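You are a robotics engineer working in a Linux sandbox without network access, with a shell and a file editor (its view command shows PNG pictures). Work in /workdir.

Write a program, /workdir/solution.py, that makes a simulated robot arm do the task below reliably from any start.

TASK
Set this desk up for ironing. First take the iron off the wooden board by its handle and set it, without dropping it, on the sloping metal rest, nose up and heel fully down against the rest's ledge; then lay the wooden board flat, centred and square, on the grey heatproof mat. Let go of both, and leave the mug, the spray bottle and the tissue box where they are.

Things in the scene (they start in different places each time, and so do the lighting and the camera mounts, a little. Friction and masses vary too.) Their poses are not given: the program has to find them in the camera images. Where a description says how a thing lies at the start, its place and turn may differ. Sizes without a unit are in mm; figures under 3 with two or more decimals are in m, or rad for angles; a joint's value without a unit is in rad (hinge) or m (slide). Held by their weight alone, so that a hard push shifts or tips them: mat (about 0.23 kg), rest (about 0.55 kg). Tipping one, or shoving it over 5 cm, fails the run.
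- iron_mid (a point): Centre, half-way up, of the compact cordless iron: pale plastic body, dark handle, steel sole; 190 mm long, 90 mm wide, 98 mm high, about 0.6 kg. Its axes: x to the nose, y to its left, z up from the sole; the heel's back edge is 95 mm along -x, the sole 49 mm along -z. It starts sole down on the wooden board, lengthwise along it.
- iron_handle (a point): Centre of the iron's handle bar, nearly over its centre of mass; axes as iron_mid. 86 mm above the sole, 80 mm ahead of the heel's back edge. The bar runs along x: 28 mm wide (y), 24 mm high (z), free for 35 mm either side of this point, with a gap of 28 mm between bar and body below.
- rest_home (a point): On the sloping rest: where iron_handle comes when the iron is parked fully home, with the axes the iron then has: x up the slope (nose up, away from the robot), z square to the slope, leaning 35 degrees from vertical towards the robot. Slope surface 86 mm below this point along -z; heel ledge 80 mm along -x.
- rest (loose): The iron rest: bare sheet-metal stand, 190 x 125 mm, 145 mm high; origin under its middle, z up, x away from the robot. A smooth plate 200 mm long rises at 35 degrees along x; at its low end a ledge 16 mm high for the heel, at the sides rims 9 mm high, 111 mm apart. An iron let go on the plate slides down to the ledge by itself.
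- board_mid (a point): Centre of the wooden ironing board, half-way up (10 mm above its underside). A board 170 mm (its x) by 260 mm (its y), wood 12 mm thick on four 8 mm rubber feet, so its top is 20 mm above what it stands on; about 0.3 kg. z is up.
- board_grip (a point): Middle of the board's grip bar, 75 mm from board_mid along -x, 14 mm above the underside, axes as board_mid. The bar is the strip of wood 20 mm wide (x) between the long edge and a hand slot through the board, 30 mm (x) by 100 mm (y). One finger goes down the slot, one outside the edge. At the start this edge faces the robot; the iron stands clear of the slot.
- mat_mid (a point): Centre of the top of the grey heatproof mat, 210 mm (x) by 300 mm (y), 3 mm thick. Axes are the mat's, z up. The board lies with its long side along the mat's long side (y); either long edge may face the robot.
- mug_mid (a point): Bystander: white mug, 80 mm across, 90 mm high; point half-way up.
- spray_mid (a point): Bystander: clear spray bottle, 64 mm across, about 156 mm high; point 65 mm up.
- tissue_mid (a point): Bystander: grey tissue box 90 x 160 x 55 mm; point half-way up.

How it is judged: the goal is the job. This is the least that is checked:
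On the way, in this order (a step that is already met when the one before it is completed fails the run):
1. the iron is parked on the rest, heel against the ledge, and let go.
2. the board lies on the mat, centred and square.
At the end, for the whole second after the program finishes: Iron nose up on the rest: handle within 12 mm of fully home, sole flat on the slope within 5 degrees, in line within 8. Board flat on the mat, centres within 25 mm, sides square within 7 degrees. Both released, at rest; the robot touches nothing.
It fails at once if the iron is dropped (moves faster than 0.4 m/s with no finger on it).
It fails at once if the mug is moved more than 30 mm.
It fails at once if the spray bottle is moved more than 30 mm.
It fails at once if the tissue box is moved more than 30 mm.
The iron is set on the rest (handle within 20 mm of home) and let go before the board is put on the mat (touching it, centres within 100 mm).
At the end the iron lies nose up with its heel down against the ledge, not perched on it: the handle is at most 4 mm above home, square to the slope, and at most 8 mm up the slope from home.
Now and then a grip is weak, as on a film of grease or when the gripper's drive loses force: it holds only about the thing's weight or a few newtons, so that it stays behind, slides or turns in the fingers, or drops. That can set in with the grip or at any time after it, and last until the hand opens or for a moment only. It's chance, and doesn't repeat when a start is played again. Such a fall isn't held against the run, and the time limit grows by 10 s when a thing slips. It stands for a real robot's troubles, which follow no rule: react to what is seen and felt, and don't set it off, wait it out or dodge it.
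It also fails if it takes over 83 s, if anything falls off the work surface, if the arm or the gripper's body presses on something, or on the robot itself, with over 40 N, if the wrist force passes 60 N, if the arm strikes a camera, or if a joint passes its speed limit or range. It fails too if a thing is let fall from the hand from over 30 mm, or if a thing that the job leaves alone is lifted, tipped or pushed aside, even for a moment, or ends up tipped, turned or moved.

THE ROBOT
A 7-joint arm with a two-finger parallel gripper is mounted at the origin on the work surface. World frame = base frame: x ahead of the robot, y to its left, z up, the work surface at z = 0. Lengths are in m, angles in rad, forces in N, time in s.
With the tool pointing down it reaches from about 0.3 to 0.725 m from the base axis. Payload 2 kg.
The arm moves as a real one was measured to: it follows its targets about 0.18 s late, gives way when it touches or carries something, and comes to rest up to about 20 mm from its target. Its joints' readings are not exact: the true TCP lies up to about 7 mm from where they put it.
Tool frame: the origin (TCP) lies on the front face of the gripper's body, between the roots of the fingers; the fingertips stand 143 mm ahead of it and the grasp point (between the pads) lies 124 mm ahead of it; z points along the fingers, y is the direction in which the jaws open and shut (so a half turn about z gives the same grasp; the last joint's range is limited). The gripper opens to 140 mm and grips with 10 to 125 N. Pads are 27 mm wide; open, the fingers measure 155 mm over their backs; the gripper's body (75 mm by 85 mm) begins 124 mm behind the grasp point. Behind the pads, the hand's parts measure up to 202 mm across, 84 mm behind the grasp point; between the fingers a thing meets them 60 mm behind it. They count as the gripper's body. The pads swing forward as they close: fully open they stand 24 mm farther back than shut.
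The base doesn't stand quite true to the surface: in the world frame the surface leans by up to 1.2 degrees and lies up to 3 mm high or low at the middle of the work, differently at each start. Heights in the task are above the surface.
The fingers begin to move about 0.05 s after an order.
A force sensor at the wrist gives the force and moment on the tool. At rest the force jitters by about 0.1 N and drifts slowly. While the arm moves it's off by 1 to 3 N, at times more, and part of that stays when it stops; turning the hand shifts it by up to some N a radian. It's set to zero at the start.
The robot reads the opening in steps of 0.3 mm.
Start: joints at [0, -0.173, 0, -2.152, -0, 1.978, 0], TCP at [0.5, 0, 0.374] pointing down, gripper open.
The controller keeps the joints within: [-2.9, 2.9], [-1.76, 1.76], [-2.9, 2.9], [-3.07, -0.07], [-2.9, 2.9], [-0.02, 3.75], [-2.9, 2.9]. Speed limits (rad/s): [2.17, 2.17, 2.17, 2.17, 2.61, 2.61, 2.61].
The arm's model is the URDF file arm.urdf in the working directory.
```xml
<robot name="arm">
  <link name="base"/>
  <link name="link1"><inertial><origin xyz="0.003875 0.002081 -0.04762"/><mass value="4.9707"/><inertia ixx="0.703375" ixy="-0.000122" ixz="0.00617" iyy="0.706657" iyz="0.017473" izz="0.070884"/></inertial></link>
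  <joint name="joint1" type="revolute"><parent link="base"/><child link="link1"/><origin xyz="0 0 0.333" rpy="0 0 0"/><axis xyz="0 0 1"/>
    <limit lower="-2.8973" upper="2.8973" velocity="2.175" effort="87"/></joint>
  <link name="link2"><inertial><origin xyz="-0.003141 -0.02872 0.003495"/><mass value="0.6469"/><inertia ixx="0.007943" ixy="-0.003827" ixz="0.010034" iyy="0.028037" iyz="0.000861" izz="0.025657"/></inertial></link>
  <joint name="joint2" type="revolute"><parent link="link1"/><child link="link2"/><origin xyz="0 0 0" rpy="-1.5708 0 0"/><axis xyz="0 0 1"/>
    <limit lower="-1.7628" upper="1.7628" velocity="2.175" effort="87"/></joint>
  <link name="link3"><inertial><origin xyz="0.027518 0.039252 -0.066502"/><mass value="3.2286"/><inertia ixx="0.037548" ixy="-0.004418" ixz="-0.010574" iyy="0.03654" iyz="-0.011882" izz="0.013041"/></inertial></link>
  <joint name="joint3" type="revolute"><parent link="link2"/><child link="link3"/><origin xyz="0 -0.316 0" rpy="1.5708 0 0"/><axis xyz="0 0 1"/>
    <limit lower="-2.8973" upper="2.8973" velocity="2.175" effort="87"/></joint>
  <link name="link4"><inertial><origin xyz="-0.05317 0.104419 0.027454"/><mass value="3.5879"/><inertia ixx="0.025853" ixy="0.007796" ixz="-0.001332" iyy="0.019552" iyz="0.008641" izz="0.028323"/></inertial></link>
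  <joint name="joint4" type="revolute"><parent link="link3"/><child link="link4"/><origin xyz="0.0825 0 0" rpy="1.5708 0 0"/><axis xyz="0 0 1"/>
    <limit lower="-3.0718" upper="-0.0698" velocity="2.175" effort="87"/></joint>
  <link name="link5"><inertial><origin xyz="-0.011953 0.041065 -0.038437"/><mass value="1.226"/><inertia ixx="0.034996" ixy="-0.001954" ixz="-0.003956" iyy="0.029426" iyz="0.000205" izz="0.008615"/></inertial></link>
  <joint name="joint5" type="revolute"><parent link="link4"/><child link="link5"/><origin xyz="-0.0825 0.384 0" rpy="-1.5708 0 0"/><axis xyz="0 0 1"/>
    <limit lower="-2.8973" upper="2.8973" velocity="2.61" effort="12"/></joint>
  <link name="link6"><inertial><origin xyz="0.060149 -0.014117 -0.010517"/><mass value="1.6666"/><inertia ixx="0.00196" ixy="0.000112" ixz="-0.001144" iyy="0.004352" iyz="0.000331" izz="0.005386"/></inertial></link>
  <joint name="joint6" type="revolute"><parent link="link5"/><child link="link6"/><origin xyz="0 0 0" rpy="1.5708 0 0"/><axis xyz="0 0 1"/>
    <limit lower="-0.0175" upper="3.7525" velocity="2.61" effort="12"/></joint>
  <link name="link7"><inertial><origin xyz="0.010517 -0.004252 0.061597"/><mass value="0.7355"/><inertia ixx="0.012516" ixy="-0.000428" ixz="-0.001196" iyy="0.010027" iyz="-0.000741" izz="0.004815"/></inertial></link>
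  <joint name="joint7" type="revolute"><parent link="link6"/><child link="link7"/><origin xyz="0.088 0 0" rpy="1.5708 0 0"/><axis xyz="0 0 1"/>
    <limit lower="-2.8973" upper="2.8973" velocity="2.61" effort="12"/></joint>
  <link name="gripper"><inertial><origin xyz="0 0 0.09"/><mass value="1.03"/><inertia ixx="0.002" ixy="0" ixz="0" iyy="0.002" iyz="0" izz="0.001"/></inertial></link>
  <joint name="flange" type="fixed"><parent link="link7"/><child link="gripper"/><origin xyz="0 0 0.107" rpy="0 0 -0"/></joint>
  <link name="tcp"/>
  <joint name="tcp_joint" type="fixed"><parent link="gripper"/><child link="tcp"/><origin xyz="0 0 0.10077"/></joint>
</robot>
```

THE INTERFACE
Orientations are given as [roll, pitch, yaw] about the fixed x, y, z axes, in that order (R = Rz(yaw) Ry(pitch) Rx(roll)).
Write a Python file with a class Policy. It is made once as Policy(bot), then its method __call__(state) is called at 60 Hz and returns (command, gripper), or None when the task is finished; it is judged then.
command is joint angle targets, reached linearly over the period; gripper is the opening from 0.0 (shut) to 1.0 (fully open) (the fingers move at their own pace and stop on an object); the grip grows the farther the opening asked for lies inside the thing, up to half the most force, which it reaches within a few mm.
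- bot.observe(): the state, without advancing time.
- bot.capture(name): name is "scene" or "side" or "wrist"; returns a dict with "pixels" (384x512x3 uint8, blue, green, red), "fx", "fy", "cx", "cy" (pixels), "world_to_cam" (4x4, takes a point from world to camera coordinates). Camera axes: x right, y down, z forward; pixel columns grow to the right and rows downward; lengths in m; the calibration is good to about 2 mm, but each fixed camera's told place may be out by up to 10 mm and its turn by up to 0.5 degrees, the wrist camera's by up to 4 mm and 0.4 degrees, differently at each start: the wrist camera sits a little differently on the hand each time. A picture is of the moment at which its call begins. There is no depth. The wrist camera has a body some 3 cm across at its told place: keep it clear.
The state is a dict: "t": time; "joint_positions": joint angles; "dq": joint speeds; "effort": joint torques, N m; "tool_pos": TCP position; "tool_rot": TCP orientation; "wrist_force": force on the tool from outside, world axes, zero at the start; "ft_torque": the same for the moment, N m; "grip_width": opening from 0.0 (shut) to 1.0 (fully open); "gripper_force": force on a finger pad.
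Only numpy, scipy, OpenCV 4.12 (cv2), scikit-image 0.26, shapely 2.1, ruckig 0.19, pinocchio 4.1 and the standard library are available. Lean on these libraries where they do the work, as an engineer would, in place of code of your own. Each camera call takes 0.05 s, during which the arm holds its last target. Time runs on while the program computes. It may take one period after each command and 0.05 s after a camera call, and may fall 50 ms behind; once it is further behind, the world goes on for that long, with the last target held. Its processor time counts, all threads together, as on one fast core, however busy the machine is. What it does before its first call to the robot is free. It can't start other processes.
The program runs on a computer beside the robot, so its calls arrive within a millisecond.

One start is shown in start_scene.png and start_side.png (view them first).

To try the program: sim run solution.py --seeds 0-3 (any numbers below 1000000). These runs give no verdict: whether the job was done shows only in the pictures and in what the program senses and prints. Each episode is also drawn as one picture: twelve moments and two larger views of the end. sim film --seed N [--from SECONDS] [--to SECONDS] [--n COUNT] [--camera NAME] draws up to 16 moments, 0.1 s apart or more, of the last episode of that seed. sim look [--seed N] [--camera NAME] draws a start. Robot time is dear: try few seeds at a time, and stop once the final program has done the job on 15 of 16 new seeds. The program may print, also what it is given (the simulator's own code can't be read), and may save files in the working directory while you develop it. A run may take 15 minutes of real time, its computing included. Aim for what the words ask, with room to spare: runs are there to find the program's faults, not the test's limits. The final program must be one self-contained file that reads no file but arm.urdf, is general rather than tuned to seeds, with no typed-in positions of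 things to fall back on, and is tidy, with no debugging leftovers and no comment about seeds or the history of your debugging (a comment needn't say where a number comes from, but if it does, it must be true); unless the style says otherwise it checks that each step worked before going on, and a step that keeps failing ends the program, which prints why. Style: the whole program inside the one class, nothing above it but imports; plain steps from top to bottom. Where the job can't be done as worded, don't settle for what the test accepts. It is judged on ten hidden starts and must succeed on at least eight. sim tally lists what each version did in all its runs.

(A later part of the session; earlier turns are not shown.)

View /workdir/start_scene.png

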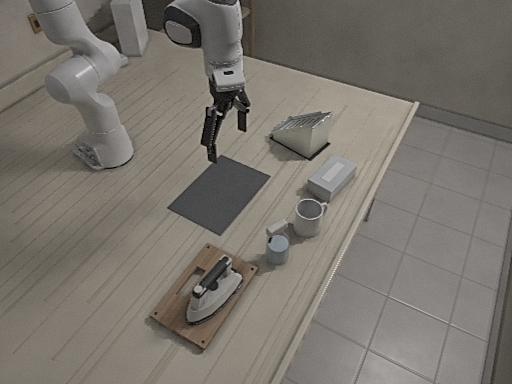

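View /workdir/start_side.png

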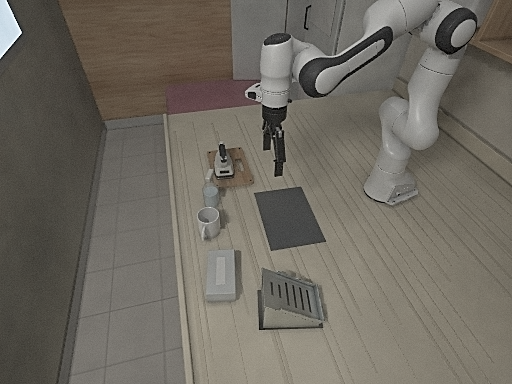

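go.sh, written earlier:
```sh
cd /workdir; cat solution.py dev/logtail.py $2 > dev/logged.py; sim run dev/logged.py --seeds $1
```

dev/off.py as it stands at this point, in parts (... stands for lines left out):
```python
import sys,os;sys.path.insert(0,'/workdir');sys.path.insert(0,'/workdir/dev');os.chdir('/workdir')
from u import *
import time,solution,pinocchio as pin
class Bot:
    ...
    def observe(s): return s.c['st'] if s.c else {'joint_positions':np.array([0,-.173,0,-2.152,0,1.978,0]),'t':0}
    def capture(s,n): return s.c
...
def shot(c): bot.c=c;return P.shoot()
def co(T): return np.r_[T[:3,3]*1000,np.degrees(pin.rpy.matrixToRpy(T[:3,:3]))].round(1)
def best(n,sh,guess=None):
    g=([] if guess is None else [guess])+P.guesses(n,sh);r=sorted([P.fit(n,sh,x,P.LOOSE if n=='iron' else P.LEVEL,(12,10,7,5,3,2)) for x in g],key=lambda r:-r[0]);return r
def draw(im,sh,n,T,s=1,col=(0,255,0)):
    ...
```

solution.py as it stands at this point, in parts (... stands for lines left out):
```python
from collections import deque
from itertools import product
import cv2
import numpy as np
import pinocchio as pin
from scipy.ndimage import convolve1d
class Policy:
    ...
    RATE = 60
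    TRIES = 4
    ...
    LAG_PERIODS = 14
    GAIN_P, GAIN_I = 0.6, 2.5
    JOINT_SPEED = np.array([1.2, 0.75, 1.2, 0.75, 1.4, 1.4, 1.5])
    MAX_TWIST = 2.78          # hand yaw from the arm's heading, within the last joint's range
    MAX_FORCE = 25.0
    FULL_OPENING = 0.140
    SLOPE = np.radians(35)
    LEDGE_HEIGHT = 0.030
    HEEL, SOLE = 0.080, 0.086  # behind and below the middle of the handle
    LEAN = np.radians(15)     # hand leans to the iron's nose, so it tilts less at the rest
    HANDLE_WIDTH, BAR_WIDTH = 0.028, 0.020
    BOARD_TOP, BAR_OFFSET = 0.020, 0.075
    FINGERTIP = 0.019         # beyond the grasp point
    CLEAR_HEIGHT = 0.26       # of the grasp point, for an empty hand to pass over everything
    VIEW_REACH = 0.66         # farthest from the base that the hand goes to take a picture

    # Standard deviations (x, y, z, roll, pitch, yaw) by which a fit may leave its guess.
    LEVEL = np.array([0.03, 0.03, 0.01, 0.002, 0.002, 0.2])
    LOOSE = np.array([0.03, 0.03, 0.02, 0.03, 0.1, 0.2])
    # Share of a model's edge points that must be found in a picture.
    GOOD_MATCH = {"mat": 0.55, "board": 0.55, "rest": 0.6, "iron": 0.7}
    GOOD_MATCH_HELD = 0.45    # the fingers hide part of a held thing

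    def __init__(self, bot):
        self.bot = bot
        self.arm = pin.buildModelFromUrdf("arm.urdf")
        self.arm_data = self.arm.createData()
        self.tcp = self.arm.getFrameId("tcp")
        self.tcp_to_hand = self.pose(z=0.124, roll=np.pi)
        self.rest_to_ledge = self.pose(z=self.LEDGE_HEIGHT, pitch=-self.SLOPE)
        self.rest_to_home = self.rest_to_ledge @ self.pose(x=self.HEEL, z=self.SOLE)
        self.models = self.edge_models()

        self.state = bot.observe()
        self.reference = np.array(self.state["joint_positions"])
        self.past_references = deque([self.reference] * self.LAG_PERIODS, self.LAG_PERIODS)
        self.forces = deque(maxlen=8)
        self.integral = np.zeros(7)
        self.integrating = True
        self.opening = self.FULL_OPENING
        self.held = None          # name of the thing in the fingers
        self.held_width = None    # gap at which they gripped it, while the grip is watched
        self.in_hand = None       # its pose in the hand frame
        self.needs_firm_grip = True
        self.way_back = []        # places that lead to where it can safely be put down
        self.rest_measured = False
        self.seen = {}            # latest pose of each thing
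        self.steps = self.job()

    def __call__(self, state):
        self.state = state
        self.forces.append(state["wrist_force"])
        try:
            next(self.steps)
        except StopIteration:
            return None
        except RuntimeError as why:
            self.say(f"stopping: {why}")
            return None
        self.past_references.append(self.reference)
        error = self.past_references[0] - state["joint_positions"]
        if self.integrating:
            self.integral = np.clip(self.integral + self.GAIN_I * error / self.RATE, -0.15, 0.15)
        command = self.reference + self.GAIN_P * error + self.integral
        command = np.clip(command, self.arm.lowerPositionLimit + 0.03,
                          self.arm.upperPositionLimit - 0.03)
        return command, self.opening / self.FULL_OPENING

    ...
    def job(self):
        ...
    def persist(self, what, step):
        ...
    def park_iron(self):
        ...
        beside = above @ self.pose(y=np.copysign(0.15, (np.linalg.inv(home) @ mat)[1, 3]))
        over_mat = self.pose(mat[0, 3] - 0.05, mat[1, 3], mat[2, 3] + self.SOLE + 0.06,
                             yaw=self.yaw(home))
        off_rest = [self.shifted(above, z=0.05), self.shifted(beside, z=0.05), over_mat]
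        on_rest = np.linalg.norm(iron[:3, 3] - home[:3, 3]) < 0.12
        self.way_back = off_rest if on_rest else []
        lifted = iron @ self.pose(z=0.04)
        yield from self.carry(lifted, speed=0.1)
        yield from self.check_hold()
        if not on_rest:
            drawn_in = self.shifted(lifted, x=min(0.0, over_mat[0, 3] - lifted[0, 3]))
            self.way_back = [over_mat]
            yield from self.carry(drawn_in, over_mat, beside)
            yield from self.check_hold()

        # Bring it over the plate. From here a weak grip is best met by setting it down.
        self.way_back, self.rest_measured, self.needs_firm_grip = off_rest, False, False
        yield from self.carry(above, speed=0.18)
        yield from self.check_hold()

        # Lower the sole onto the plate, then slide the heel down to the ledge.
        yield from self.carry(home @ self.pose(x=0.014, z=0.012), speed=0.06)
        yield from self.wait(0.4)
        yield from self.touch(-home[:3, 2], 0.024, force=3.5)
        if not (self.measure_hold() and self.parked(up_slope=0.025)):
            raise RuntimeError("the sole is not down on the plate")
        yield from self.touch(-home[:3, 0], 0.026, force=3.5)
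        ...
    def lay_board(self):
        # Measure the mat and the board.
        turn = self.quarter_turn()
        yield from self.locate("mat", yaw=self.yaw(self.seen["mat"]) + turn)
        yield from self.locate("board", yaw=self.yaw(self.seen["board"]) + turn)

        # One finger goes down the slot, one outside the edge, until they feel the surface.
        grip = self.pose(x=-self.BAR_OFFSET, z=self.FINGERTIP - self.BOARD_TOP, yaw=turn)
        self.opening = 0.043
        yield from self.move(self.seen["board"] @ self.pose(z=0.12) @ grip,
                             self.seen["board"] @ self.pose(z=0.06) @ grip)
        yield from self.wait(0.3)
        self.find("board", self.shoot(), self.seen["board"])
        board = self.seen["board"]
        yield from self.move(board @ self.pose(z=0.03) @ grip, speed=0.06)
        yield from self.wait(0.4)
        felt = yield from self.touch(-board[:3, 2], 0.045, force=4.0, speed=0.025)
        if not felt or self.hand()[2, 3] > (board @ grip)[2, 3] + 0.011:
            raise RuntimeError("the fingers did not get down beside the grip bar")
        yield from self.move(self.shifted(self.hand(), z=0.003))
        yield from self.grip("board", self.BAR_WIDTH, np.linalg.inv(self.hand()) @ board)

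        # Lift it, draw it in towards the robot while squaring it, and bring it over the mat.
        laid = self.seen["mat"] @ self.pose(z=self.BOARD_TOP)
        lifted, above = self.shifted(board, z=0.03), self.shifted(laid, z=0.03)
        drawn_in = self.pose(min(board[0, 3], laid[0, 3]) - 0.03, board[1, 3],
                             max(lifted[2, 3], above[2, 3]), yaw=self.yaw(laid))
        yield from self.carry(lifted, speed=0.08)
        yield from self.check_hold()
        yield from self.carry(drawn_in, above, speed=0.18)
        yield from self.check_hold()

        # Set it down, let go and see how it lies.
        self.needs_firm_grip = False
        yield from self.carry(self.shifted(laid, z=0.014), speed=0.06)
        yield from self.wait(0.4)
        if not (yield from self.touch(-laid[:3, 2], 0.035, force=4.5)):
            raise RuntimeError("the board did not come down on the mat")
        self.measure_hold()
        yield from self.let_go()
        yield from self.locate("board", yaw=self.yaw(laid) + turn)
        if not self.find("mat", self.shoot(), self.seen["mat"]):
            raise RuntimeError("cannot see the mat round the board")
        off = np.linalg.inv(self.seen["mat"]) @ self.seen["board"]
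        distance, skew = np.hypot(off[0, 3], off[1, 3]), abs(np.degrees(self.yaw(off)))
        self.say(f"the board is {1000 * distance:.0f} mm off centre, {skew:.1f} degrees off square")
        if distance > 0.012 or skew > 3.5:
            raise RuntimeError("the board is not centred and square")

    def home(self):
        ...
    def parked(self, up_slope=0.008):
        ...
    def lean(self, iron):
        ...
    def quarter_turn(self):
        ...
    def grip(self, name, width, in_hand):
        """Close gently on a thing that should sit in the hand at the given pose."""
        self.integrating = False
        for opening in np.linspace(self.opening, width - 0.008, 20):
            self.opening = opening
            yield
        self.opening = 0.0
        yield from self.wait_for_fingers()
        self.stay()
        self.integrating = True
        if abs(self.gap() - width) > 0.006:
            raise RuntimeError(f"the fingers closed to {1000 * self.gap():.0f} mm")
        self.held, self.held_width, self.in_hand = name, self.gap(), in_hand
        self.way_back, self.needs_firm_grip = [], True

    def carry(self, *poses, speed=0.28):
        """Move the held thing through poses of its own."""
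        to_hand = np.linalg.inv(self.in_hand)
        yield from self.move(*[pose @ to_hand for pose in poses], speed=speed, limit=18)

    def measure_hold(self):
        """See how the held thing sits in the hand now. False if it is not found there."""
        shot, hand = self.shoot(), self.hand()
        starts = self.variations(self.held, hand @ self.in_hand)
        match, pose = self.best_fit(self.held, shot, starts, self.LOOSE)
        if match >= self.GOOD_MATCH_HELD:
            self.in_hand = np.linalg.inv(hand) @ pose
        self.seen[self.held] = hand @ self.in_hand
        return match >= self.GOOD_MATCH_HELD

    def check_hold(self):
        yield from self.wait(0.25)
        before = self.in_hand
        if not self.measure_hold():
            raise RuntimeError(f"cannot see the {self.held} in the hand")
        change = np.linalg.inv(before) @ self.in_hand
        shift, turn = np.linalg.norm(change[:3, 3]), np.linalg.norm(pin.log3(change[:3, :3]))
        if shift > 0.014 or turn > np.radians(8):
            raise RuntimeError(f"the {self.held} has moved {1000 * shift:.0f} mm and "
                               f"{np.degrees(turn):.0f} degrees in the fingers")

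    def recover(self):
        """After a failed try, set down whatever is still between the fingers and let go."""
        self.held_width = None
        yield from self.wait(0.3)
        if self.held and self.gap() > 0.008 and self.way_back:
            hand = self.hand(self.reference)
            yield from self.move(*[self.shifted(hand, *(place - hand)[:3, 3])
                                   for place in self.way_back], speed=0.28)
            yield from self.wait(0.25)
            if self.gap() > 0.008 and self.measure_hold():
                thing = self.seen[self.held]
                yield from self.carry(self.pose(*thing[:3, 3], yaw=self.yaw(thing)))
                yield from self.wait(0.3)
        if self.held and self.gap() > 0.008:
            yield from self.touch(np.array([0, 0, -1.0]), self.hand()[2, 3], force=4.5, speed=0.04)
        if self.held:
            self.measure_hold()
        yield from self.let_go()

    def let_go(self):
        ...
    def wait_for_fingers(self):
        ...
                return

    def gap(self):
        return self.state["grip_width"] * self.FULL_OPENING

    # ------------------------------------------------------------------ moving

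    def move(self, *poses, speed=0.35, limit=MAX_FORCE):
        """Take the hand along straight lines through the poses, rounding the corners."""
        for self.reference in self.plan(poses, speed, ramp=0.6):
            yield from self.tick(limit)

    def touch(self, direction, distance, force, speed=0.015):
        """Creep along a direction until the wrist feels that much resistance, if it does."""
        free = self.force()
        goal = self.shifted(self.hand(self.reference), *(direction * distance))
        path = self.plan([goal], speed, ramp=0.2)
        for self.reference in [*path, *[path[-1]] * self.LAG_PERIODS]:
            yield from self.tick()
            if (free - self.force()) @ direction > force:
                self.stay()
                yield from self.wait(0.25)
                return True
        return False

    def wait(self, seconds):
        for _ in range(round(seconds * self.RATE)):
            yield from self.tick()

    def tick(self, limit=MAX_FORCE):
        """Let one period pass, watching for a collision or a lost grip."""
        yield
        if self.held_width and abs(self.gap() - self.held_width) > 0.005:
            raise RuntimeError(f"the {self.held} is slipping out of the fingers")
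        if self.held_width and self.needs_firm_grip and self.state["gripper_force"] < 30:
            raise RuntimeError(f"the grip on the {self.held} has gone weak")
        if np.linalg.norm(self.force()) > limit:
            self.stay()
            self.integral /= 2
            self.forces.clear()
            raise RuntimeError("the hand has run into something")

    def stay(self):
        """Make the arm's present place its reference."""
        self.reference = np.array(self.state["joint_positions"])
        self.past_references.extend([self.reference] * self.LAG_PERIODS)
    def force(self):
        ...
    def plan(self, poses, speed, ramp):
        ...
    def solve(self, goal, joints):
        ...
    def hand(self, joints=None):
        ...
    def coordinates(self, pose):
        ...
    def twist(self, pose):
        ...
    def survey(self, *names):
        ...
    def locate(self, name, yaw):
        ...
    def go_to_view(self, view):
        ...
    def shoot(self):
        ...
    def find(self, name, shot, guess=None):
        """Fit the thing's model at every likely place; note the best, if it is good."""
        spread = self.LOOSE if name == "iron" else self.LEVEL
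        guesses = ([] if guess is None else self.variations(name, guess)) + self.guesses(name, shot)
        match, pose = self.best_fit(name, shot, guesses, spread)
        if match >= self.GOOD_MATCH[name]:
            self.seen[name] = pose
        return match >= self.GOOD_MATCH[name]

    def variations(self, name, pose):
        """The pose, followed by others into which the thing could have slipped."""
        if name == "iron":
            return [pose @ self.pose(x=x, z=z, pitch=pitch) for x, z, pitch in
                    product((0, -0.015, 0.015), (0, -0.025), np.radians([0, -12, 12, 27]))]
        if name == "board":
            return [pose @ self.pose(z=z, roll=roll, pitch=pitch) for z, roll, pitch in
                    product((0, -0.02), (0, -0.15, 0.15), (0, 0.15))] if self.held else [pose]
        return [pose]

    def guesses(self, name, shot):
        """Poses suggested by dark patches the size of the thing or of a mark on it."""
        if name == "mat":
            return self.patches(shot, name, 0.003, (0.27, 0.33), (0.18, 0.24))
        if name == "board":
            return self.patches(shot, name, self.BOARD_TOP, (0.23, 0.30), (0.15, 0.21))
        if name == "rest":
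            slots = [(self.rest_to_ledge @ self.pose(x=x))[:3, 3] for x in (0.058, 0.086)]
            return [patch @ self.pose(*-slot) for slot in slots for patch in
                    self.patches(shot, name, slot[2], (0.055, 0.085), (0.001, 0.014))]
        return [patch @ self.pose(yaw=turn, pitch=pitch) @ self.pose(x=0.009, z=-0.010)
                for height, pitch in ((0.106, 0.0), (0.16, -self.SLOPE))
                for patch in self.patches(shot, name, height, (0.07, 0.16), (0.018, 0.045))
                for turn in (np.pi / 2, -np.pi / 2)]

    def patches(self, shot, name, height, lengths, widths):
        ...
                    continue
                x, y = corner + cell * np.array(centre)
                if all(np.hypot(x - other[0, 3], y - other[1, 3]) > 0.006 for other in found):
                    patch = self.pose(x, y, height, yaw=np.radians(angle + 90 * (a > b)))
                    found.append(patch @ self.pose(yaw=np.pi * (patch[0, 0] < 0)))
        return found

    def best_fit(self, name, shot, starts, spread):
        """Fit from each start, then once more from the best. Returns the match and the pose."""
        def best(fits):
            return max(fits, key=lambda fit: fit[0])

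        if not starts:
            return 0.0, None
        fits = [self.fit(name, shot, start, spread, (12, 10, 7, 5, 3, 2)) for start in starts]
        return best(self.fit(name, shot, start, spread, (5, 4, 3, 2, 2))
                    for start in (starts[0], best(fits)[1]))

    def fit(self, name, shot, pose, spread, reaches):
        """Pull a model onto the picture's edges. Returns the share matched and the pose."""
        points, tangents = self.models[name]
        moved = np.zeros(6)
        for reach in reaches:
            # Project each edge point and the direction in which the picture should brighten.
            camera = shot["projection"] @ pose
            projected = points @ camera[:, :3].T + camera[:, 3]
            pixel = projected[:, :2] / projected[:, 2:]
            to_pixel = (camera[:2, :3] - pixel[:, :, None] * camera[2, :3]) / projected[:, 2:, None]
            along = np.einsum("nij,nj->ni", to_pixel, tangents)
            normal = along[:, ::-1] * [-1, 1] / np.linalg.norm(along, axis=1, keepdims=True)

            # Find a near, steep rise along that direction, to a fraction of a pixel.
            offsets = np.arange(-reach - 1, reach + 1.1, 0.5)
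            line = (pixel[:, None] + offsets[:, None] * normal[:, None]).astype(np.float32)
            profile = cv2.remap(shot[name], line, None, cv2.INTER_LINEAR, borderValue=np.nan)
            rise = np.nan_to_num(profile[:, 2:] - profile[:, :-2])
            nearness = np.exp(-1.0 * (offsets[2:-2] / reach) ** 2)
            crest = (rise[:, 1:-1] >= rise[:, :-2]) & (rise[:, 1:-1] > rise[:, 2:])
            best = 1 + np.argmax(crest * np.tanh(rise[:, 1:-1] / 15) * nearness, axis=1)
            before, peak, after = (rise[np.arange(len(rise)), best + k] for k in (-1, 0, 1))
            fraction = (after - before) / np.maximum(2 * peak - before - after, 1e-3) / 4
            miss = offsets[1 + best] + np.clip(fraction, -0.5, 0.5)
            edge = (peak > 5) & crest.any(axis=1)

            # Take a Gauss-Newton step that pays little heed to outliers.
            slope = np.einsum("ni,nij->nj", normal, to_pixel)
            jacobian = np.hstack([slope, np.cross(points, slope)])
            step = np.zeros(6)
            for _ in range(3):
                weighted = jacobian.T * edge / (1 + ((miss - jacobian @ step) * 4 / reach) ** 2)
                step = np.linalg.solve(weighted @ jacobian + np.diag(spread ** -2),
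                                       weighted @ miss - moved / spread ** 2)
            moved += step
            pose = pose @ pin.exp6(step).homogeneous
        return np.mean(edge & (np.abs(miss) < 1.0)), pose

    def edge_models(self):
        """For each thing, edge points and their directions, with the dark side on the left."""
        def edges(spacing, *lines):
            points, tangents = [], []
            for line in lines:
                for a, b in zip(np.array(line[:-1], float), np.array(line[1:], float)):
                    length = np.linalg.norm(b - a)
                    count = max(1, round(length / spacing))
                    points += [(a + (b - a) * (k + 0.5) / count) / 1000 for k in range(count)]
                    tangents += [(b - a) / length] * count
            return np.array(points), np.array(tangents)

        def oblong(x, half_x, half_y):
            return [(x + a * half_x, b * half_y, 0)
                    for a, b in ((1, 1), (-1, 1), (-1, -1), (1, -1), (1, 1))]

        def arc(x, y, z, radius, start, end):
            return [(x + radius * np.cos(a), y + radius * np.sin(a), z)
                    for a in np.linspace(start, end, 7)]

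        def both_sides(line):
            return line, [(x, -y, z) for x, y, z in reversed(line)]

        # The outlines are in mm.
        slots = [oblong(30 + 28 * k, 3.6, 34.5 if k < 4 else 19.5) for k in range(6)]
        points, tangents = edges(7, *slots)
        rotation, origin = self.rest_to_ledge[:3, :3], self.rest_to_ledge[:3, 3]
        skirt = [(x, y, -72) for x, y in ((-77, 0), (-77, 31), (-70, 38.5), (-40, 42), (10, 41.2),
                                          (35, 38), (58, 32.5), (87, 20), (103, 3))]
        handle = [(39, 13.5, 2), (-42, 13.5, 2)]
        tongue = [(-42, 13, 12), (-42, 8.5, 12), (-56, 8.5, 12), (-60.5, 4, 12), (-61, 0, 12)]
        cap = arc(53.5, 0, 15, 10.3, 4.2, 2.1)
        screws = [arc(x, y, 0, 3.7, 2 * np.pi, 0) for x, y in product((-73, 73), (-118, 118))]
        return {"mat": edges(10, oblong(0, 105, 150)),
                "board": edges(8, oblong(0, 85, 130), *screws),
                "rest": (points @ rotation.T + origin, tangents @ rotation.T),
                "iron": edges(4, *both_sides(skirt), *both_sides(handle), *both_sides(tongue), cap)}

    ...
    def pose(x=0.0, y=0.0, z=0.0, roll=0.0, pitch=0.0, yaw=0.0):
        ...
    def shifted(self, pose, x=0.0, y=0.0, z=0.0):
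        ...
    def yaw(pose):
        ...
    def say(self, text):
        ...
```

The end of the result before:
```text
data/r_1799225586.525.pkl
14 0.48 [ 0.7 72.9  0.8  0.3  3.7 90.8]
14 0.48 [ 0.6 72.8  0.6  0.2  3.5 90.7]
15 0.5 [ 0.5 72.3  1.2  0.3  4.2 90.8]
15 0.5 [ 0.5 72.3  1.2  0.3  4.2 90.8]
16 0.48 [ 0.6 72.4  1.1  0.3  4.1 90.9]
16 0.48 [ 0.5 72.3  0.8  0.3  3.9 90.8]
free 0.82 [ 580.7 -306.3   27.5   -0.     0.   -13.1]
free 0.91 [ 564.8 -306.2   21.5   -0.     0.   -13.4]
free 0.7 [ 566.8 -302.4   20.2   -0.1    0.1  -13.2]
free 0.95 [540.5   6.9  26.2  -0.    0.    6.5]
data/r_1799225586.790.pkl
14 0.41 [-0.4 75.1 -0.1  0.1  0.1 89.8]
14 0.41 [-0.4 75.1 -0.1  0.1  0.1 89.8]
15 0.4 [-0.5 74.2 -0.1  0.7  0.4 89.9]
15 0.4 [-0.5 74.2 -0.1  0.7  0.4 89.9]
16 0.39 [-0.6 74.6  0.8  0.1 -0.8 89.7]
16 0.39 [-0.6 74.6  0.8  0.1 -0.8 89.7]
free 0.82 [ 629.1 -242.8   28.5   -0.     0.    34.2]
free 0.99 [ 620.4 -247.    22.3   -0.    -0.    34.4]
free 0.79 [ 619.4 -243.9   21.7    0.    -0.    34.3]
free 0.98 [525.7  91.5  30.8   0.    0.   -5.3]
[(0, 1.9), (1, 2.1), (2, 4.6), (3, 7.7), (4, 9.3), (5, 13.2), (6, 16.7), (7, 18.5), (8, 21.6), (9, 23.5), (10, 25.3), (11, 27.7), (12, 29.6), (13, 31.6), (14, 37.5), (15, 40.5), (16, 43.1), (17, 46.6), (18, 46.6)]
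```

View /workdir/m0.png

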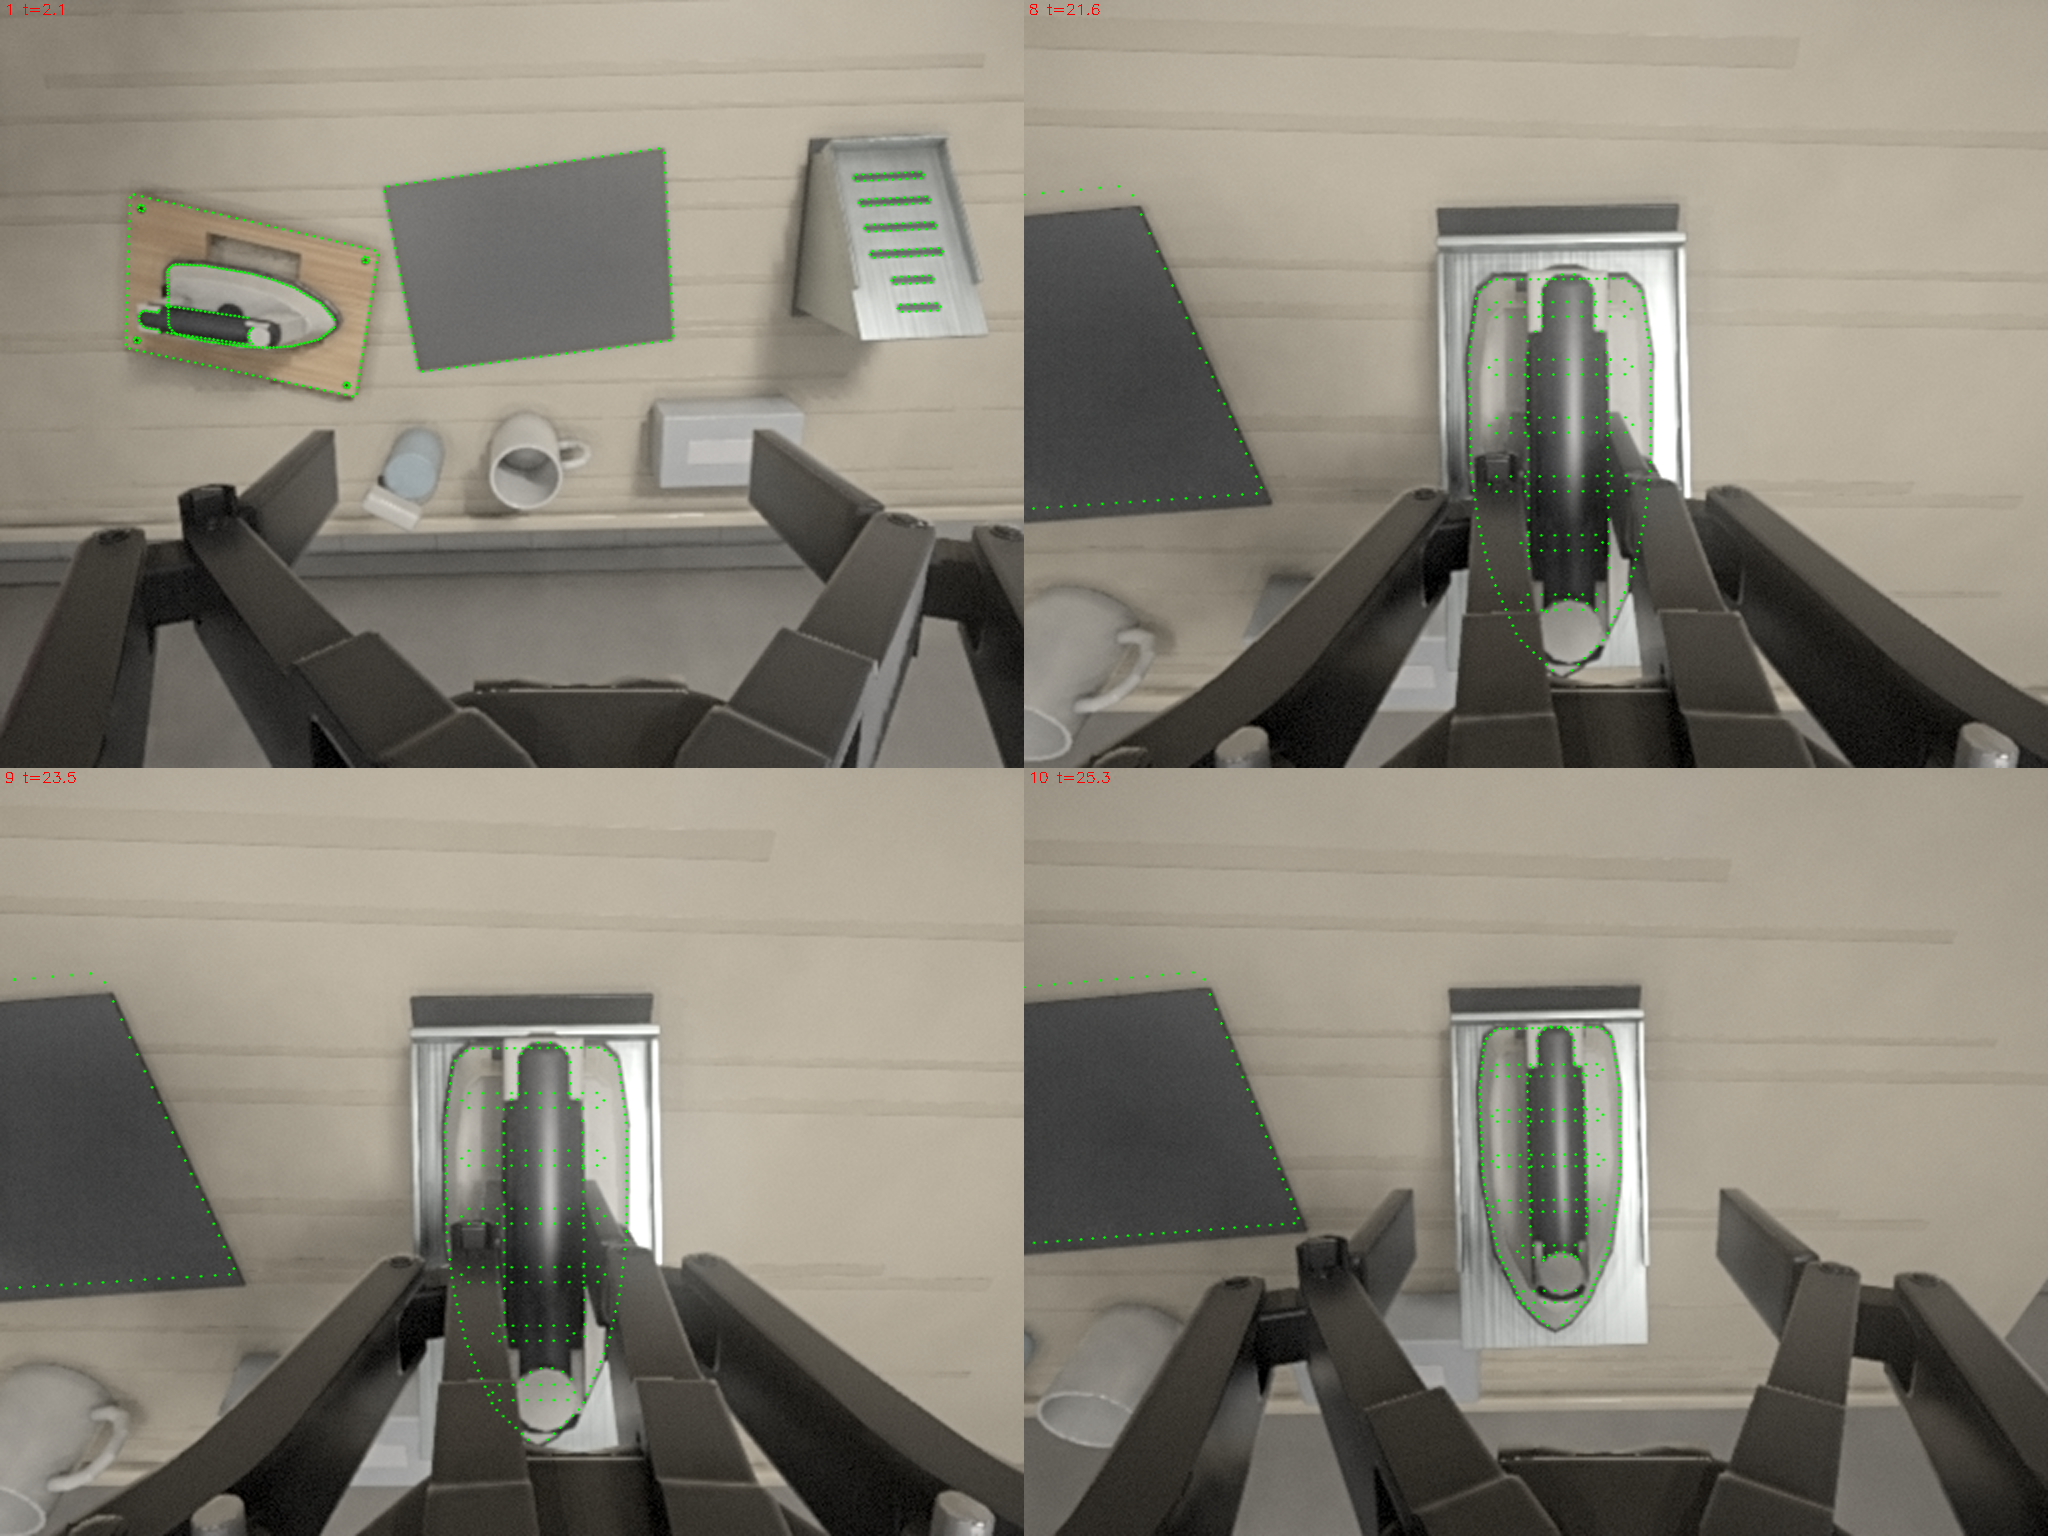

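```bash
cd /workdir; python3 - <<'E'
s=open('solution.py').read()
def rep(a,b):
    global s
    assert a in s,a
    s=s.replace(a,b)
def between(a,b,new):
    global s
    i=s.index(a);j=s.index(b,i);s=s[:i]+new+s[j:]
rep('''        screws = [arc(x, y, 0, 3.7, 2 * np.pi, 0) for x, y in product((-73, 73), (-118, 118))]
''','');rep(', *screws)',')')
between('        def arc(','        def both_sides','')
rep('''cap = arc(53.5, 0, 15, 10.3, 4.2, 2.1)''','''cap = [(53.5 + 10.3 * np.cos(a), 10.3 * np.sin(a), 15) for a in np.linspace(4.2, 2.1, 6)]''')
between('    # Share of a model','    def __init__','''    # Share of a model's edge points that must be found. The fingers hide part of a held thing.
    GOOD_MATCH = {"mat": 0.55, "board": 0.55, "rest": 0.6, "iron": 0.62}
    GOOD_MATCH_HELD = {"board": 0.33, "iron": 0.42}

''')
between('        self.past_references.append(self.reference)','        error =','''        periods = max(1, round((self.state["t"] - self.last_time) * self.RATE))
        self.last_time = self.state["t"]
        self.past_references.extend(np.linspace(self.past_references[-1], self.reference,
                                                periods + 1)[1:])
''')
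rep('self.past_references[0] - state["joint_positions"]','self.past_references[0] - self.state["joint_positions"]')
rep('''        self.forces = deque''','''        self.last_time = self.state["t"]
        self.forces = deque''')
rep('''        self.in_hand = None       # its pose in the hand frame
''','''        self.in_hand = None       # its pose in the hand frame, now and when gripped
        self.as_gripped = None
        self.next_glance = 0.0
''')
rep('''        self.held, self.held_width, self.in_hand = name, self.gap(), in_hand
''','''        self.held, self.held_width = name, self.gap()
        self.in_hand = self.as_gripped = in_hand
''')
rep("abs(self.gap() - width) > 0.006","abs(self.gap() - width) > 0.008")
between('    def measure_hold','    def recover','''    def measure_hold(self):
        """See how the held thing sits in the hand now. False if it is not found there."""
        shot = self.shoot()
        starts = self.variations(self.held, shot["hand"] @ self.in_hand)
        match, pose = self.best_fit(self.held, shot, starts)
        found = match >= self.GOOD_MATCH_HELD[self.held]
        if found:
            self.in_hand = np.linalg.inv(shot["hand"]) @ pose
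        self.seen[self.held] = shot["hand"] @ self.in_hand
        return found

    def check_hold(self):
        if not self.measure_hold():
            raise RuntimeError(f"cannot see the {self.held} in the hand")
        if self.has_slipped(self.in_hand):
            raise RuntimeError(f"the {self.held} has moved in the fingers")

    def glance(self):
        """A quick look at the held thing while moving, and a full check if it seems amiss."""
        shot = self.shoot()
        match, pose = self.best_fit(self.held, shot, [shot["hand"] @ self.in_hand])
        if (match < self.GOOD_MATCH_HELD[self.held]
                or self.has_slipped(np.linalg.inv(shot["hand"]) @ pose)):
            self.check_hold()
        self.next_glance = self.state["t"] + 0.4

    def has_slipped(self, in_hand):
        change = np.linalg.inv(self.as_gripped) @ in_hand
        return (np.linalg.norm(change[:3, 3]) > 0.013
                or np.linalg.norm(pin.log3(change[:3, :3])) > np.radians(8))

''')
between('    def move(self','    def wait(self','''    def move(self, *poses, speed=0.35, limit=MAX_FORCE):
        """Take the hand along straight lines through the poses, rounding the corners."""
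        yield from self.follow(self.plan(poses, speed, ramp=0.6), limit)

    def touch(self, direction, distance, force, speed=0.015):
        """Creep along a direction until the wrist feels that much resistance, if it does."""
        free = self.force()
        return (yield from self.creep(direction, distance, speed,
                                      lambda: (free - self.force()) @ direction > force))

    def creep(self, direction, distance, speed, arrived):
        """Move slowly along a direction. Stops and returns True as soon as arrived() holds."""
        goal = self.shifted(self.hand(self.reference), *(direction * distance))
        path = self.plan([goal], speed, ramp=0.2)
        path = np.pad(path, ((0, self.LAG_PERIODS), (0, 0)), mode="edge")
        if not (yield from self.follow(path, self.MAX_FORCE, arrived)):
            return False
        self.stay()
        yield from self.wait(0.25)
        return True

    def follow(self, path, limit, arrived=lambda: False):
        """Play a path by the clock, so that taking a picture does not hold it up."""
        yield
        start, index = self.state["t"], 0
        while index < len(path) - 1:
            index = min(round((self.state["t"] - start) * self.RATE), len(path) - 1)
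            self.reference = path[index]
            yield from self.tick(limit)
            if arrived():
                return True
        return False

''')
between('        if self.held_width and abs(','        if np.linalg.norm(self.force()) > limit','''        if self.held_width and abs(self.gap() - self.held_width) > 0.006:
            raise RuntimeError(f"the {self.held} is slipping out of the fingers")
        if self.held_width and self.needs_firm_grip:
            if self.state["gripper_force"] < 30:
                raise RuntimeError(f"the grip on the {self.held} has gone weak")
            if self.state["t"] > self.next_glance:
                self.glance()
''')
rep('''        spread = self.LOOSE if name == "iron" else self.LEVEL
''','')
rep('self.best_fit(name, shot, guesses, spread)','self.best_fit(name, shot, guesses)')
rep('def best_fit(self, name, shot, starts, spread)','def best_fit(self, name, shot, starts)')
rep('start, spread, (','start, (')
rep('def fit(self, name, shot, pose, spread, reaches)','def fit(self, name, shot, pose, reaches)')
rep('''        moved = np.zeros(6)
''','''        spread = self.LOOSE if name == "iron" else self.LEVEL
        moved = np.zeros(6)
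''')
between('        if name == "board":\n            return [pose @','        return [pose]\n\n','')
rep('''The pose, followed by others into which the thing could have slipped.''','''The pose, followed for the iron by others into which it could have slipped.''')
rep('''        yield from self.carry(lifted, speed=0.1)
        yield from self.check_hold()
''','''        yield from self.carry(lifted, speed=0.1)
        yield from self.wait(0.2)
        self.check_hold()
''')
rep('''            yield from self.check_hold()
''','''            self.check_hold()
''')
rep('''        yield from self.carry(above, speed=0.18)
        yield from self.check_hold()
''','''        yield from self.carry(above, speed=0.18)
        yield from self.wait(0.25)
        self.check_hold()
''')
rep('''        yield from self.check_hold()
        yield from self.carry(drawn_in, above, speed=0.18)
        yield from self.check_hold()
''','''        yield from self.wait(0.2)
        self.check_hold()
        yield from self.carry(drawn_in, above, speed=0.18)
        self.check_hold()
''')
rep('''        if not felt or self.hand()[2, 3] > (board @ grip)[2, 3] + 0.011:''','''        floor = self.hand()[2, 3]
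        if not felt or floor > (board @ grip)[2, 3] + 0.011:''')
rep('''        yield from self.move(self.shifted(self.hand(), z=0.003))
''','''        yield from self.creep(self.UP, 0.015, 0.02, lambda: self.hand()[2, 3] > floor + 0.0015)
''')
rep('-board[:3, 2], 0.045, force=4.0, speed=0.025','-self.UP, 0.045, force=4.0, speed=0.022')
rep('-laid[:3, 2]','-self.UP');rep('np.array([0, 0, -1.0])','-self.UP')
rep('''    TRIES = 4
''','''    TRIES = 4
    UP = np.array([0.0, 0.0, 1.0])
''')
open('solution.py','w').write(s)
s=open('dev/off.py').read()
s=s.replace("P.LOOSE if n=='iron' else P.LEVEL,","")
open('dev/off.py','w').write(s)
s=open('dev/logtail.py').read()
s+='''    def glance(s):
        s.top=0; super().glance(); s.gl=getattr(s,'gl',[])+[round(float(s.top),2)]
    def let_go(s):
        s.say(f'  glances {getattr(s,"gl",[])}'); s.gl=[]; yield from super().let_go()
'''
open('dev/logtail.py','w').write(s)
E
sh dev/go.sh 5-8
```

```text
seed 5: ran (48.88 s, 1.19 s of it while the program computed)
  peaks (forces smoothed over 0.04 s; joint_speed as a share of its limit): {'wrist_N': 8.59, 'joint_speed': 0.6}
  printed:
      1.9 s    find mat 1.00 [510.2, -72.0, -2.4, 0.0, -0.0, -2.1]
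      1.9 s    find board 0.95 [428.4, 314.0, 30.2, 0.1, 0.0, 5.2]
      1.9 s    find rest 1.00 [414.7, -344.0, -7.0, 0.0, -0.0, -8.3]
      2.1 s    find iron 0.75 [455.6, 348.8, 103.5, -0.3, 1.3, -85.3]
      4.7 s    find rest 1.00 [406.2, -342.3, -8.0, 0.0, -0.0, -8.5]
      7.9 s    find iron 1.00 [464.9, 353.7, 109.9, 0.1, 0.6, -86.2]
      9.3 s    find iron 0.99 [466.3, 353.6, 112.0, 0.6, 0.5, -86.2]
     13.2 s    hold iron 0.63 [-1.2, 0.5, 4.4, -0.5, -14.6, 0.4] gap 26.3 61N F [ 0.3 -0.3 -4.4]
     16.2 s    hold iron 0.67 [-1.6, 0.3, 6.6, -0.0, -14.4, 0.0] gap 26.3 61N F [-1.1 -1.6 -5. ]
     18.0 s    hold iron 0.66 [-1.6, 0.3, 6.9, -0.1, -14.4, 0.1] gap 26.3 61N F [ 0.3 -0.4 -5.4]
     21.1 s    touch True after 10.6 z 141.2 F [-0.9 -0.  -3.5]
     21.1 s    hold iron 0.66 [-1.7, 0.3, 6.6, -0.1, -14.4, -0.0] gap 26.3 61N F [-0.9 -0.  -3.5]
     21.1 s  iron from home: 15.3 mm up the slope, 0.1 mm aside, -0.4 mm above, tilted 0.3 and turned 0.0 degrees
     22.9 s    touch True after 11.9 z 134.8 F [ 1.  -0.1 -3.2]
     23.0 s    hold iron 0.67 [-1.6, 0.3, 6.8, -0.1, -14.6, 0.0] gap 26.3 61N F [ 1.  -0.1 -3.2]
     23.0 s  iron from home: 3.4 mm up the slope, -1.6 mm aside, 0.3 mm above, tilted 0.9 and turned 0.1 degrees
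     23.0 s    glances [0.61, 0.63, 0.61, 0.63, 0.62, 0.63, 0.59, 0.64, 0.64, 0.66]
     24.9 s    find iron 0.92 [425.9, -347.2, 141.5, 0.6, -34.9, -9.1]
     24.9 s  iron from home: 5.1 mm up the slope, -1.9 mm aside, 0.2 mm above, tilted 0.2 and turned 0.5 degrees
     24.9 s  the iron is parked
     27.2 s    find mat 1.00 [511.6, -72.7, -0.4, 0.0, 0.0, -2.0]
     29.3 s    find board 0.99 [438.6, 321.5, 24.7, 0.0, -0.0, 5.4]
     31.1 s    find board 0.68 [436.9, 323.3, 24.5, 0.2, 0.0, 5.3]
     34.7 s    touch True after 29.0 z 23.3 F [-2.1 -3.9  5.9]
     37.6 s    hold board 0.58 [-1.5, -74.8, -3.2, -0.3, 0.5, -90.2] gap 16.6 61N F [ 0.  -0.7 -2.4]
     40.7 s    hold board 0.62 [-1.5, -74.6, -3.1, -0.1, 0.5, -90.2] gap 16.6 61N F [ 0.6 -1.2 -3.1]
     43.8 s    touch True after 12.7 z 22.0 F [-1.7 -0.3  2.5]
     43.9 s    hold board 0.64 [-1.6, -74.7, -2.5, -0.1, 0.5, -90.3] gap 16.6 61N F [-1.7 -0.3  2.5]
     43.9 s    glances [0.62, 0.58, 0.64, 0.56, 0.64, 0.57, 0.6, 0.59, 0.63, 0.6]
     47.3 s    find board 1.00 [515.2, -75.2, 23.5, 0.1, -0.3, -1.9]
     47.3 s    find mat 1.00 [512.7, -73.1, -1.4, 0.1, -0.0, -2.0]
     47.3 s  the board is 3 mm off centre, 0.1 degrees off square
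     47.3 s  the desk is set up
    data/r_1799226183.352.pkl
seed 6: ran (50.09 s, 1.19 s of it while the program computed)
  peaks (forces smoothed over 0.04 s; joint_speed as a share of its limit): {'wrist_N': 7.69, 'joint_speed': 0.5}
  printed:
      1.9 s    find mat 1.00 [579.0, -10.7, 7.0, -0.0, 0.0, -0.5]
      1.9 s    find board 0.75 [480.8, 383.4, 25.7, 0.0, -0.0, -0.9]
      1.9 s    find rest 1.00 [473.7, -420.5, 11.3, -0.0, 0.0, 13.4]
      2.1 s    find iron 0.89 [508.4, 376.7, 110.2, 0.2, -0.9, 92.2]
      4.8 s    find rest 1.00 [460.1, -423.2, 6.2, -0.0, 0.0, 13.2]
      8.3 s    find iron 0.99 [519.1, 379.7, 117.1, 0.5, -0.7, 92.0]
      9.7 s    find iron 0.98 [517.2, 380.0, 117.1, 0.8, -0.6, 92.1]
     13.7 s    hold iron 0.67 [-1.0, 0.5, 3.9, -0.2, -15.1, 0.3] gap 25.8 61N F [-1.  -0.1 -5.2]
     16.9 s    hold iron 0.68 [-1.0, 0.5, 3.4, -0.2, -14.8, 0.3] gap 25.8 61N F [-1.2 -1.4 -6. ]
     18.7 s    hold iron 0.61 [-0.9, 0.6, 2.8, -0.6, -14.7, 0.4] gap 25.8 61N F [-0.   0.1 -5.9]
     21.8 s    touch True after 12.6 z 158.3 F [-0.8  0.2 -4.5]
     21.9 s    hold iron 0.63 [-0.8, 0.7, 2.4, -0.6, -14.7, 0.5] gap 25.8 61N F [-0.8  0.2 -4.5]
     21.9 s  iron from home: 15.2 mm up the slope, -2.0 mm aside, -1.1 mm above, tilted 0.3 and turned 0.3 degrees
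     23.7 s    touch True after 12.9 z 151.7 F [ 0.3  0.3 -3.6]
     23.8 s    hold iron 0.62 [-0.8, 0.7, 2.6, -0.6, -14.9, 0.5] gap 25.8 61N F [ 0.3  0.3 -3.6]
     23.8 s  iron from home: 2.3 mm up the slope, -2.8 mm aside, 0.0 mm above, tilted 0.8 and turned 0.4 degrees
     23.8 s    glances [0.66, 0.68, 0.65, 0.67, 0.66, 0.68, 0.67, 0.68, 0.66, 0.66]
     25.6 s    find iron 0.94 [480.3, -420.5, 153.2, -1.0, -34.5, 14.6]
     25.6 s  iron from home: 3.7 mm up the slope, -2.0 mm aside, -1.7 mm above, tilted 0.6 and turned 1.2 degrees
     25.6 s  the iron is parked
     28.2 s    find mat 1.00 [578.7, -8.3, 7.4, 0.0, 0.0, -0.5]
     30.4 s    find board 1.00 [492.1, 392.4, 28.8, 0.0, 0.0, -0.7]
     32.3 s    find board 0.83 [489.9, 394.0, 28.5, 0.1, 0.0, -0.8]
     36.0 s    touch True after 31.9 z 25.0 F [-1.  -1.1  4.4]
     38.9 s    hold board 0.69 [-1.7, -74.6, 0.1, -0.3, 0.3, -89.9] gap 16.6 61N F [-0.5 -0.  -2.3]
     42.1 s    hold board 0.70 [-1.6, -74.4, 0.5, -0.2, 0.3, -90.0] gap 16.6 61N F [-0.7 -1.7 -3.2]
     45.0 s    touch True after 13.3 z 27.5 F [-2.1 -0.   2.4]
     45.1 s    hold board 0.69 [-1.8, -74.4, 0.9, -0.1, 0.4, -90.0] gap 16.6 61N F [-2.1 -0.   2.4]
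     45.1 s    glances [0.68, 0.69, 0.69, 0.7, 0.69, 0.7, 0.7, 0.7, 0.7, 0.7]
     48.5 s    find board 1.00 [583.2, -10.5, 31.0, 0.1, 0.0, -0.5]
     48.5 s    find mat 1.00 [579.0, -8.4, 7.4, 0.0, 0.0, -0.5]
     48.5 s  the board is 5 mm off centre, 0.0 degrees off square
     48.5 s  the desk is set up
    data/r_1799226185.789.pkl
seed 7: ran (48.91 s, 1.29 s of it while the program computed)
  peaks (forces smoothed over 0.04 s; joint_speed as a share of its limit): {'wrist_N': 7.96, 'joint_speed': 0.51}
  printed:
      1.9 s    find mat 1.00 [474.0, 32.7, 3.7, 0.0, -0.0, -2.5]
      1.9 s    find board 0.99 [486.3, -319.6, 20.3, -0.0, -0.0, 26.7]
      1.9 s    find rest 1.00 [424.5, 398.8, 1.5, 0.0, -0.0, -6.2]
      2.2 s    find iron 0.95 [478.9, -293.5, 103.5, 0.9, -0.8, -76.3]
      4.8 s    find rest 1.00 [433.5, 399.4, 8.9, 0.0, -0.0, -6.6]
      7.9 s    find iron 0.99 [464.9, -291.2, 105.6, 0.7, -0.1, -76.3]
      9.4 s    find iron 0.98 [465.8, -290.0, 106.4, 1.2, -0.1, -76.4]
     13.3 s    hold iron 0.69 [-1.2, -1.6, 2.6, -0.1, -14.9, 0.2] gap 26.0 61N F [-0.1 -0.2 -5.4]
     16.2 s    hold iron 0.70 [-1.1, -1.4, 0.6, -0.3, -11.9, 0.6] gap 25.8 62N F [-1.6  1.5 -5.8]
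     18.0 s    hold iron 0.73 [-1.4, -1.8, 2.5, 0.1, -12.0, 0.2] gap 25.8 62N F [ 0.1  0.3 -6.6]
     21.0 s    touch True after 10.4 z 164.2 F [-1.1  0.  -4.1]
     21.0 s    hold iron 0.72 [-1.4, -1.7, 1.7, -0.1, -12.1, 0.3] gap 25.8 62N F [-1.1  0.  -4.1]
     21.0 s  iron from home: 16.2 mm up the slope, 1.8 mm aside, 0.7 mm above, tilted 0.5 and turned 0.1 degrees
     22.9 s    touch True after 14.4 z 155.8 F [ 0.3 -0.1 -3.7]
     23.0 s    hold iron 0.73 [-1.3, -1.7, 1.6, -0.1, -12.1, 0.3] gap 25.8 62N F [ 0.3 -0.1 -3.7]
     23.0 s  iron from home: 1.7 mm up the slope, 2.6 mm aside, 0.6 mm above, tilted 0.7 and turned 0.0 degrees
     23.0 s    glances [0.69, 0.69, 0.71, 0.66, 0.67, 0.68, 0.67, 0.65, 0.73]
     24.9 s    find iron 0.99 [451.1, 399.5, 156.6, 0.6, -35.6, -7.1]
     24.9 s  iron from home: 1.9 mm up the slope, 2.1 mm aside, 0.4 mm above, tilted 0.7 and turned 0.4 degrees
     24.9 s  the iron is parked
     27.4 s    find mat 1.00 [470.0, 37.4, 4.1, 0.0, -0.0, -2.5]
     29.4 s    find board 1.00 [472.1, -321.4, 17.8, -0.0, -0.0, 26.7]
     31.3 s    find board 0.76 [470.8, -316.9, 18.9, 0.0, -0.1, 26.7]
     35.1 s    touch True after 33.4 z 13.2 F [-1.6  0.4  4.8]
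     38.0 s    hold board 0.44 [-1.4, 73.5, 0.8, 0.4, 0.2, 90.1] gap 16.6 61N F [-0.1 -0.4 -2.3]
     41.0 s    hold board 0.44 [-1.4, 73.2, 1.2, 0.4, 0.2, 90.1] gap 16.6 61N F [ 0.   0.7 -3.9]
     44.0 s    touch True after 11.6 z 24.5 F [-2.3 -0.4  3.2]
     44.0 s    hold board 0.44 [-1.7, 73.0, 1.9, 0.4, 0.2, 90.1] gap 16.6 62N F [-2.3 -0.4  3.2]
     44.0 s    glances [0.43, 0.43, 0.44, 0.44, 0.44, 0.43, 0.44, 0.43, 0.43, 0.44]
     47.3 s    find board 1.00 [472.1, 34.7, 28.6, 0.1, -0.2, -2.5]
     47.4 s    find mat 1.00 [470.1, 37.3, 4.0, 0.0, -0.0, -2.4]
     47.4 s  the board is 3 mm off centre, 0.1 degrees off square
     47.4 s  the desk is set up
    data/r_1799226184.106.pkl
seed 8: ran (48.38 s, 1.21 s of it while the program computed)
  peaks (forces smoothed over 0.04 s; joint_speed as a share of its limit): {'wrist_N': 8.16, 'joint_speed': 0.6}
  printed:
      1.9 s    find mat 1.00 [482.6, -18.6, 3.0, -0.0, 0.0, 4.9]
      1.9 s    find board 0.93 [485.2, 299.4, 24.1, 0.0, -0.0, 20.3]
      1.9 s    find rest 1.00 [424.1, -370.6, 3.7, -0.0, -0.0, -7.1]
      2.1 s    find iron 0.87 [500.5, 332.2, 105.1, 0.2, 0.3, -73.2]
      4.7 s    find rest 1.00 [413.7, -371.4, 3.6, -0.0, 0.0, -7.1]
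      7.7 s    find iron 0.99 [504.5, 334.2, 109.8, -0.1, -0.2, -73.4]
      9.1 s    find iron 0.97 [505.7, 334.0, 109.5, 0.5, -0.3, -73.3]
     13.1 s    hold iron 0.69 [-1.2, -2.0, 3.4, -0.0, -14.9, -0.1] gap 26.0 61N F [ 0.2  0.9 -5.6]
     16.2 s    hold iron 0.62 [-1.4, -2.0, 3.3, 0.3, -15.0, -0.3] gap 26.0 61N F [-0.9 -1.8 -6.7]
     18.0 s    hold iron 0.67 [-1.4, -1.8, 3.1, 0.1, -14.7, 0.0] gap 26.0 61N F [-0.   0.4 -6.5]
     21.1 s    touch True after 12.1 z 155.5 F [-1.3  0.5 -4.3]
     21.1 s    hold iron 0.66 [-1.3, -1.7, 2.6, 0.2, -14.5, 0.1] gap 26.0 62N F [-1.3  0.5 -4.3]
     21.1 s  iron from home: 15.5 mm up the slope, -0.3 mm aside, -1.5 mm above, tilted 0.1 and turned 0.1 degrees
     23.0 s    touch True after 12.7 z 148.8 F [ 0.7  0.1 -3.7]
     23.0 s    hold iron 0.65 [-1.3, -1.7, 2.8, 0.2, -14.7, 0.1] gap 26.0 62N F [ 0.7  0.1 -3.7]
     23.0 s  iron from home: 2.9 mm up the slope, -2.0 mm aside, -0.7 mm above, tilted 0.7 and turned 0.3 degrees
     23.0 s    glances [0.7, 0.71, 0.69, 0.71, 0.7, 0.69, 0.65, 0.68, 0.68, 0.64]
     24.9 s    find iron 0.90 [433.8, -375.0, 151.4, -0.4, -35.0, -6.4]
     24.9 s  iron from home: 4.3 mm up the slope, -1.1 mm aside, -1.2 mm above, tilted 0.0 and turned 0.6 degrees
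     24.9 s  the iron is parked
     27.4 s    find mat 1.00 [481.9, -13.2, 3.4, -0.0, 0.0, 4.9]
     29.3 s    find board 1.00 [492.2, 308.3, 21.3, -0.0, 0.0, 20.3]
     31.1 s    find board 0.83 [491.0, 309.5, 20.7, 0.0, 0.0, 20.4]
     34.7 s    touch True after 30.0 z 19.0 F [-0.1 -0.   4.1]
     37.6 s    hold board 0.69 [-1.1, -76.9, -1.5, -0.1, 0.6, -90.2] gap 16.6 61N F [ 0.9  0.4 -2.7]
     40.4 s    hold board 0.68 [-1.3, -76.7, -1.1, -0.1, 0.6, -90.1] gap 16.6 61N F [ 0.9 -1.1 -2.9]
     43.4 s    touch True after 13.2 z 24.2 F [-0.8  0.2  3.2]
     43.5 s    hold board 0.68 [-1.1, -76.6, -0.5, -0.1, 0.6, -90.2] gap 16.6 61N F [-0.8  0.2  3.2]
     43.5 s    glances [0.69, 0.69, 0.69, 0.68, 0.69, 0.69, 0.69, 0.69, 0.68]
     46.8 s    find board 1.00 [485.6, -14.0, 27.6, -0.1, -0.2, 4.9]
     46.9 s    find mat 1.00 [483.4, -13.3, 3.2, -0.0, 0.0, 4.9]
     46.9 s  the board is 2 mm off centre, 0.0 degrees off square
     46.9 s  the desk is set up
    data/r_1799226192.819.pkl
seed 5 drawn, picture: /workdir/pics/film_10_5.png
seed 6 drawn, picture: /workdir/pics/film_10_6.png
seed 7 drawn, picture: /workdir/pics/film_10_7.png
seed 8 drawn, picture: /workdir/pics/film_10_8.png
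4 run
```

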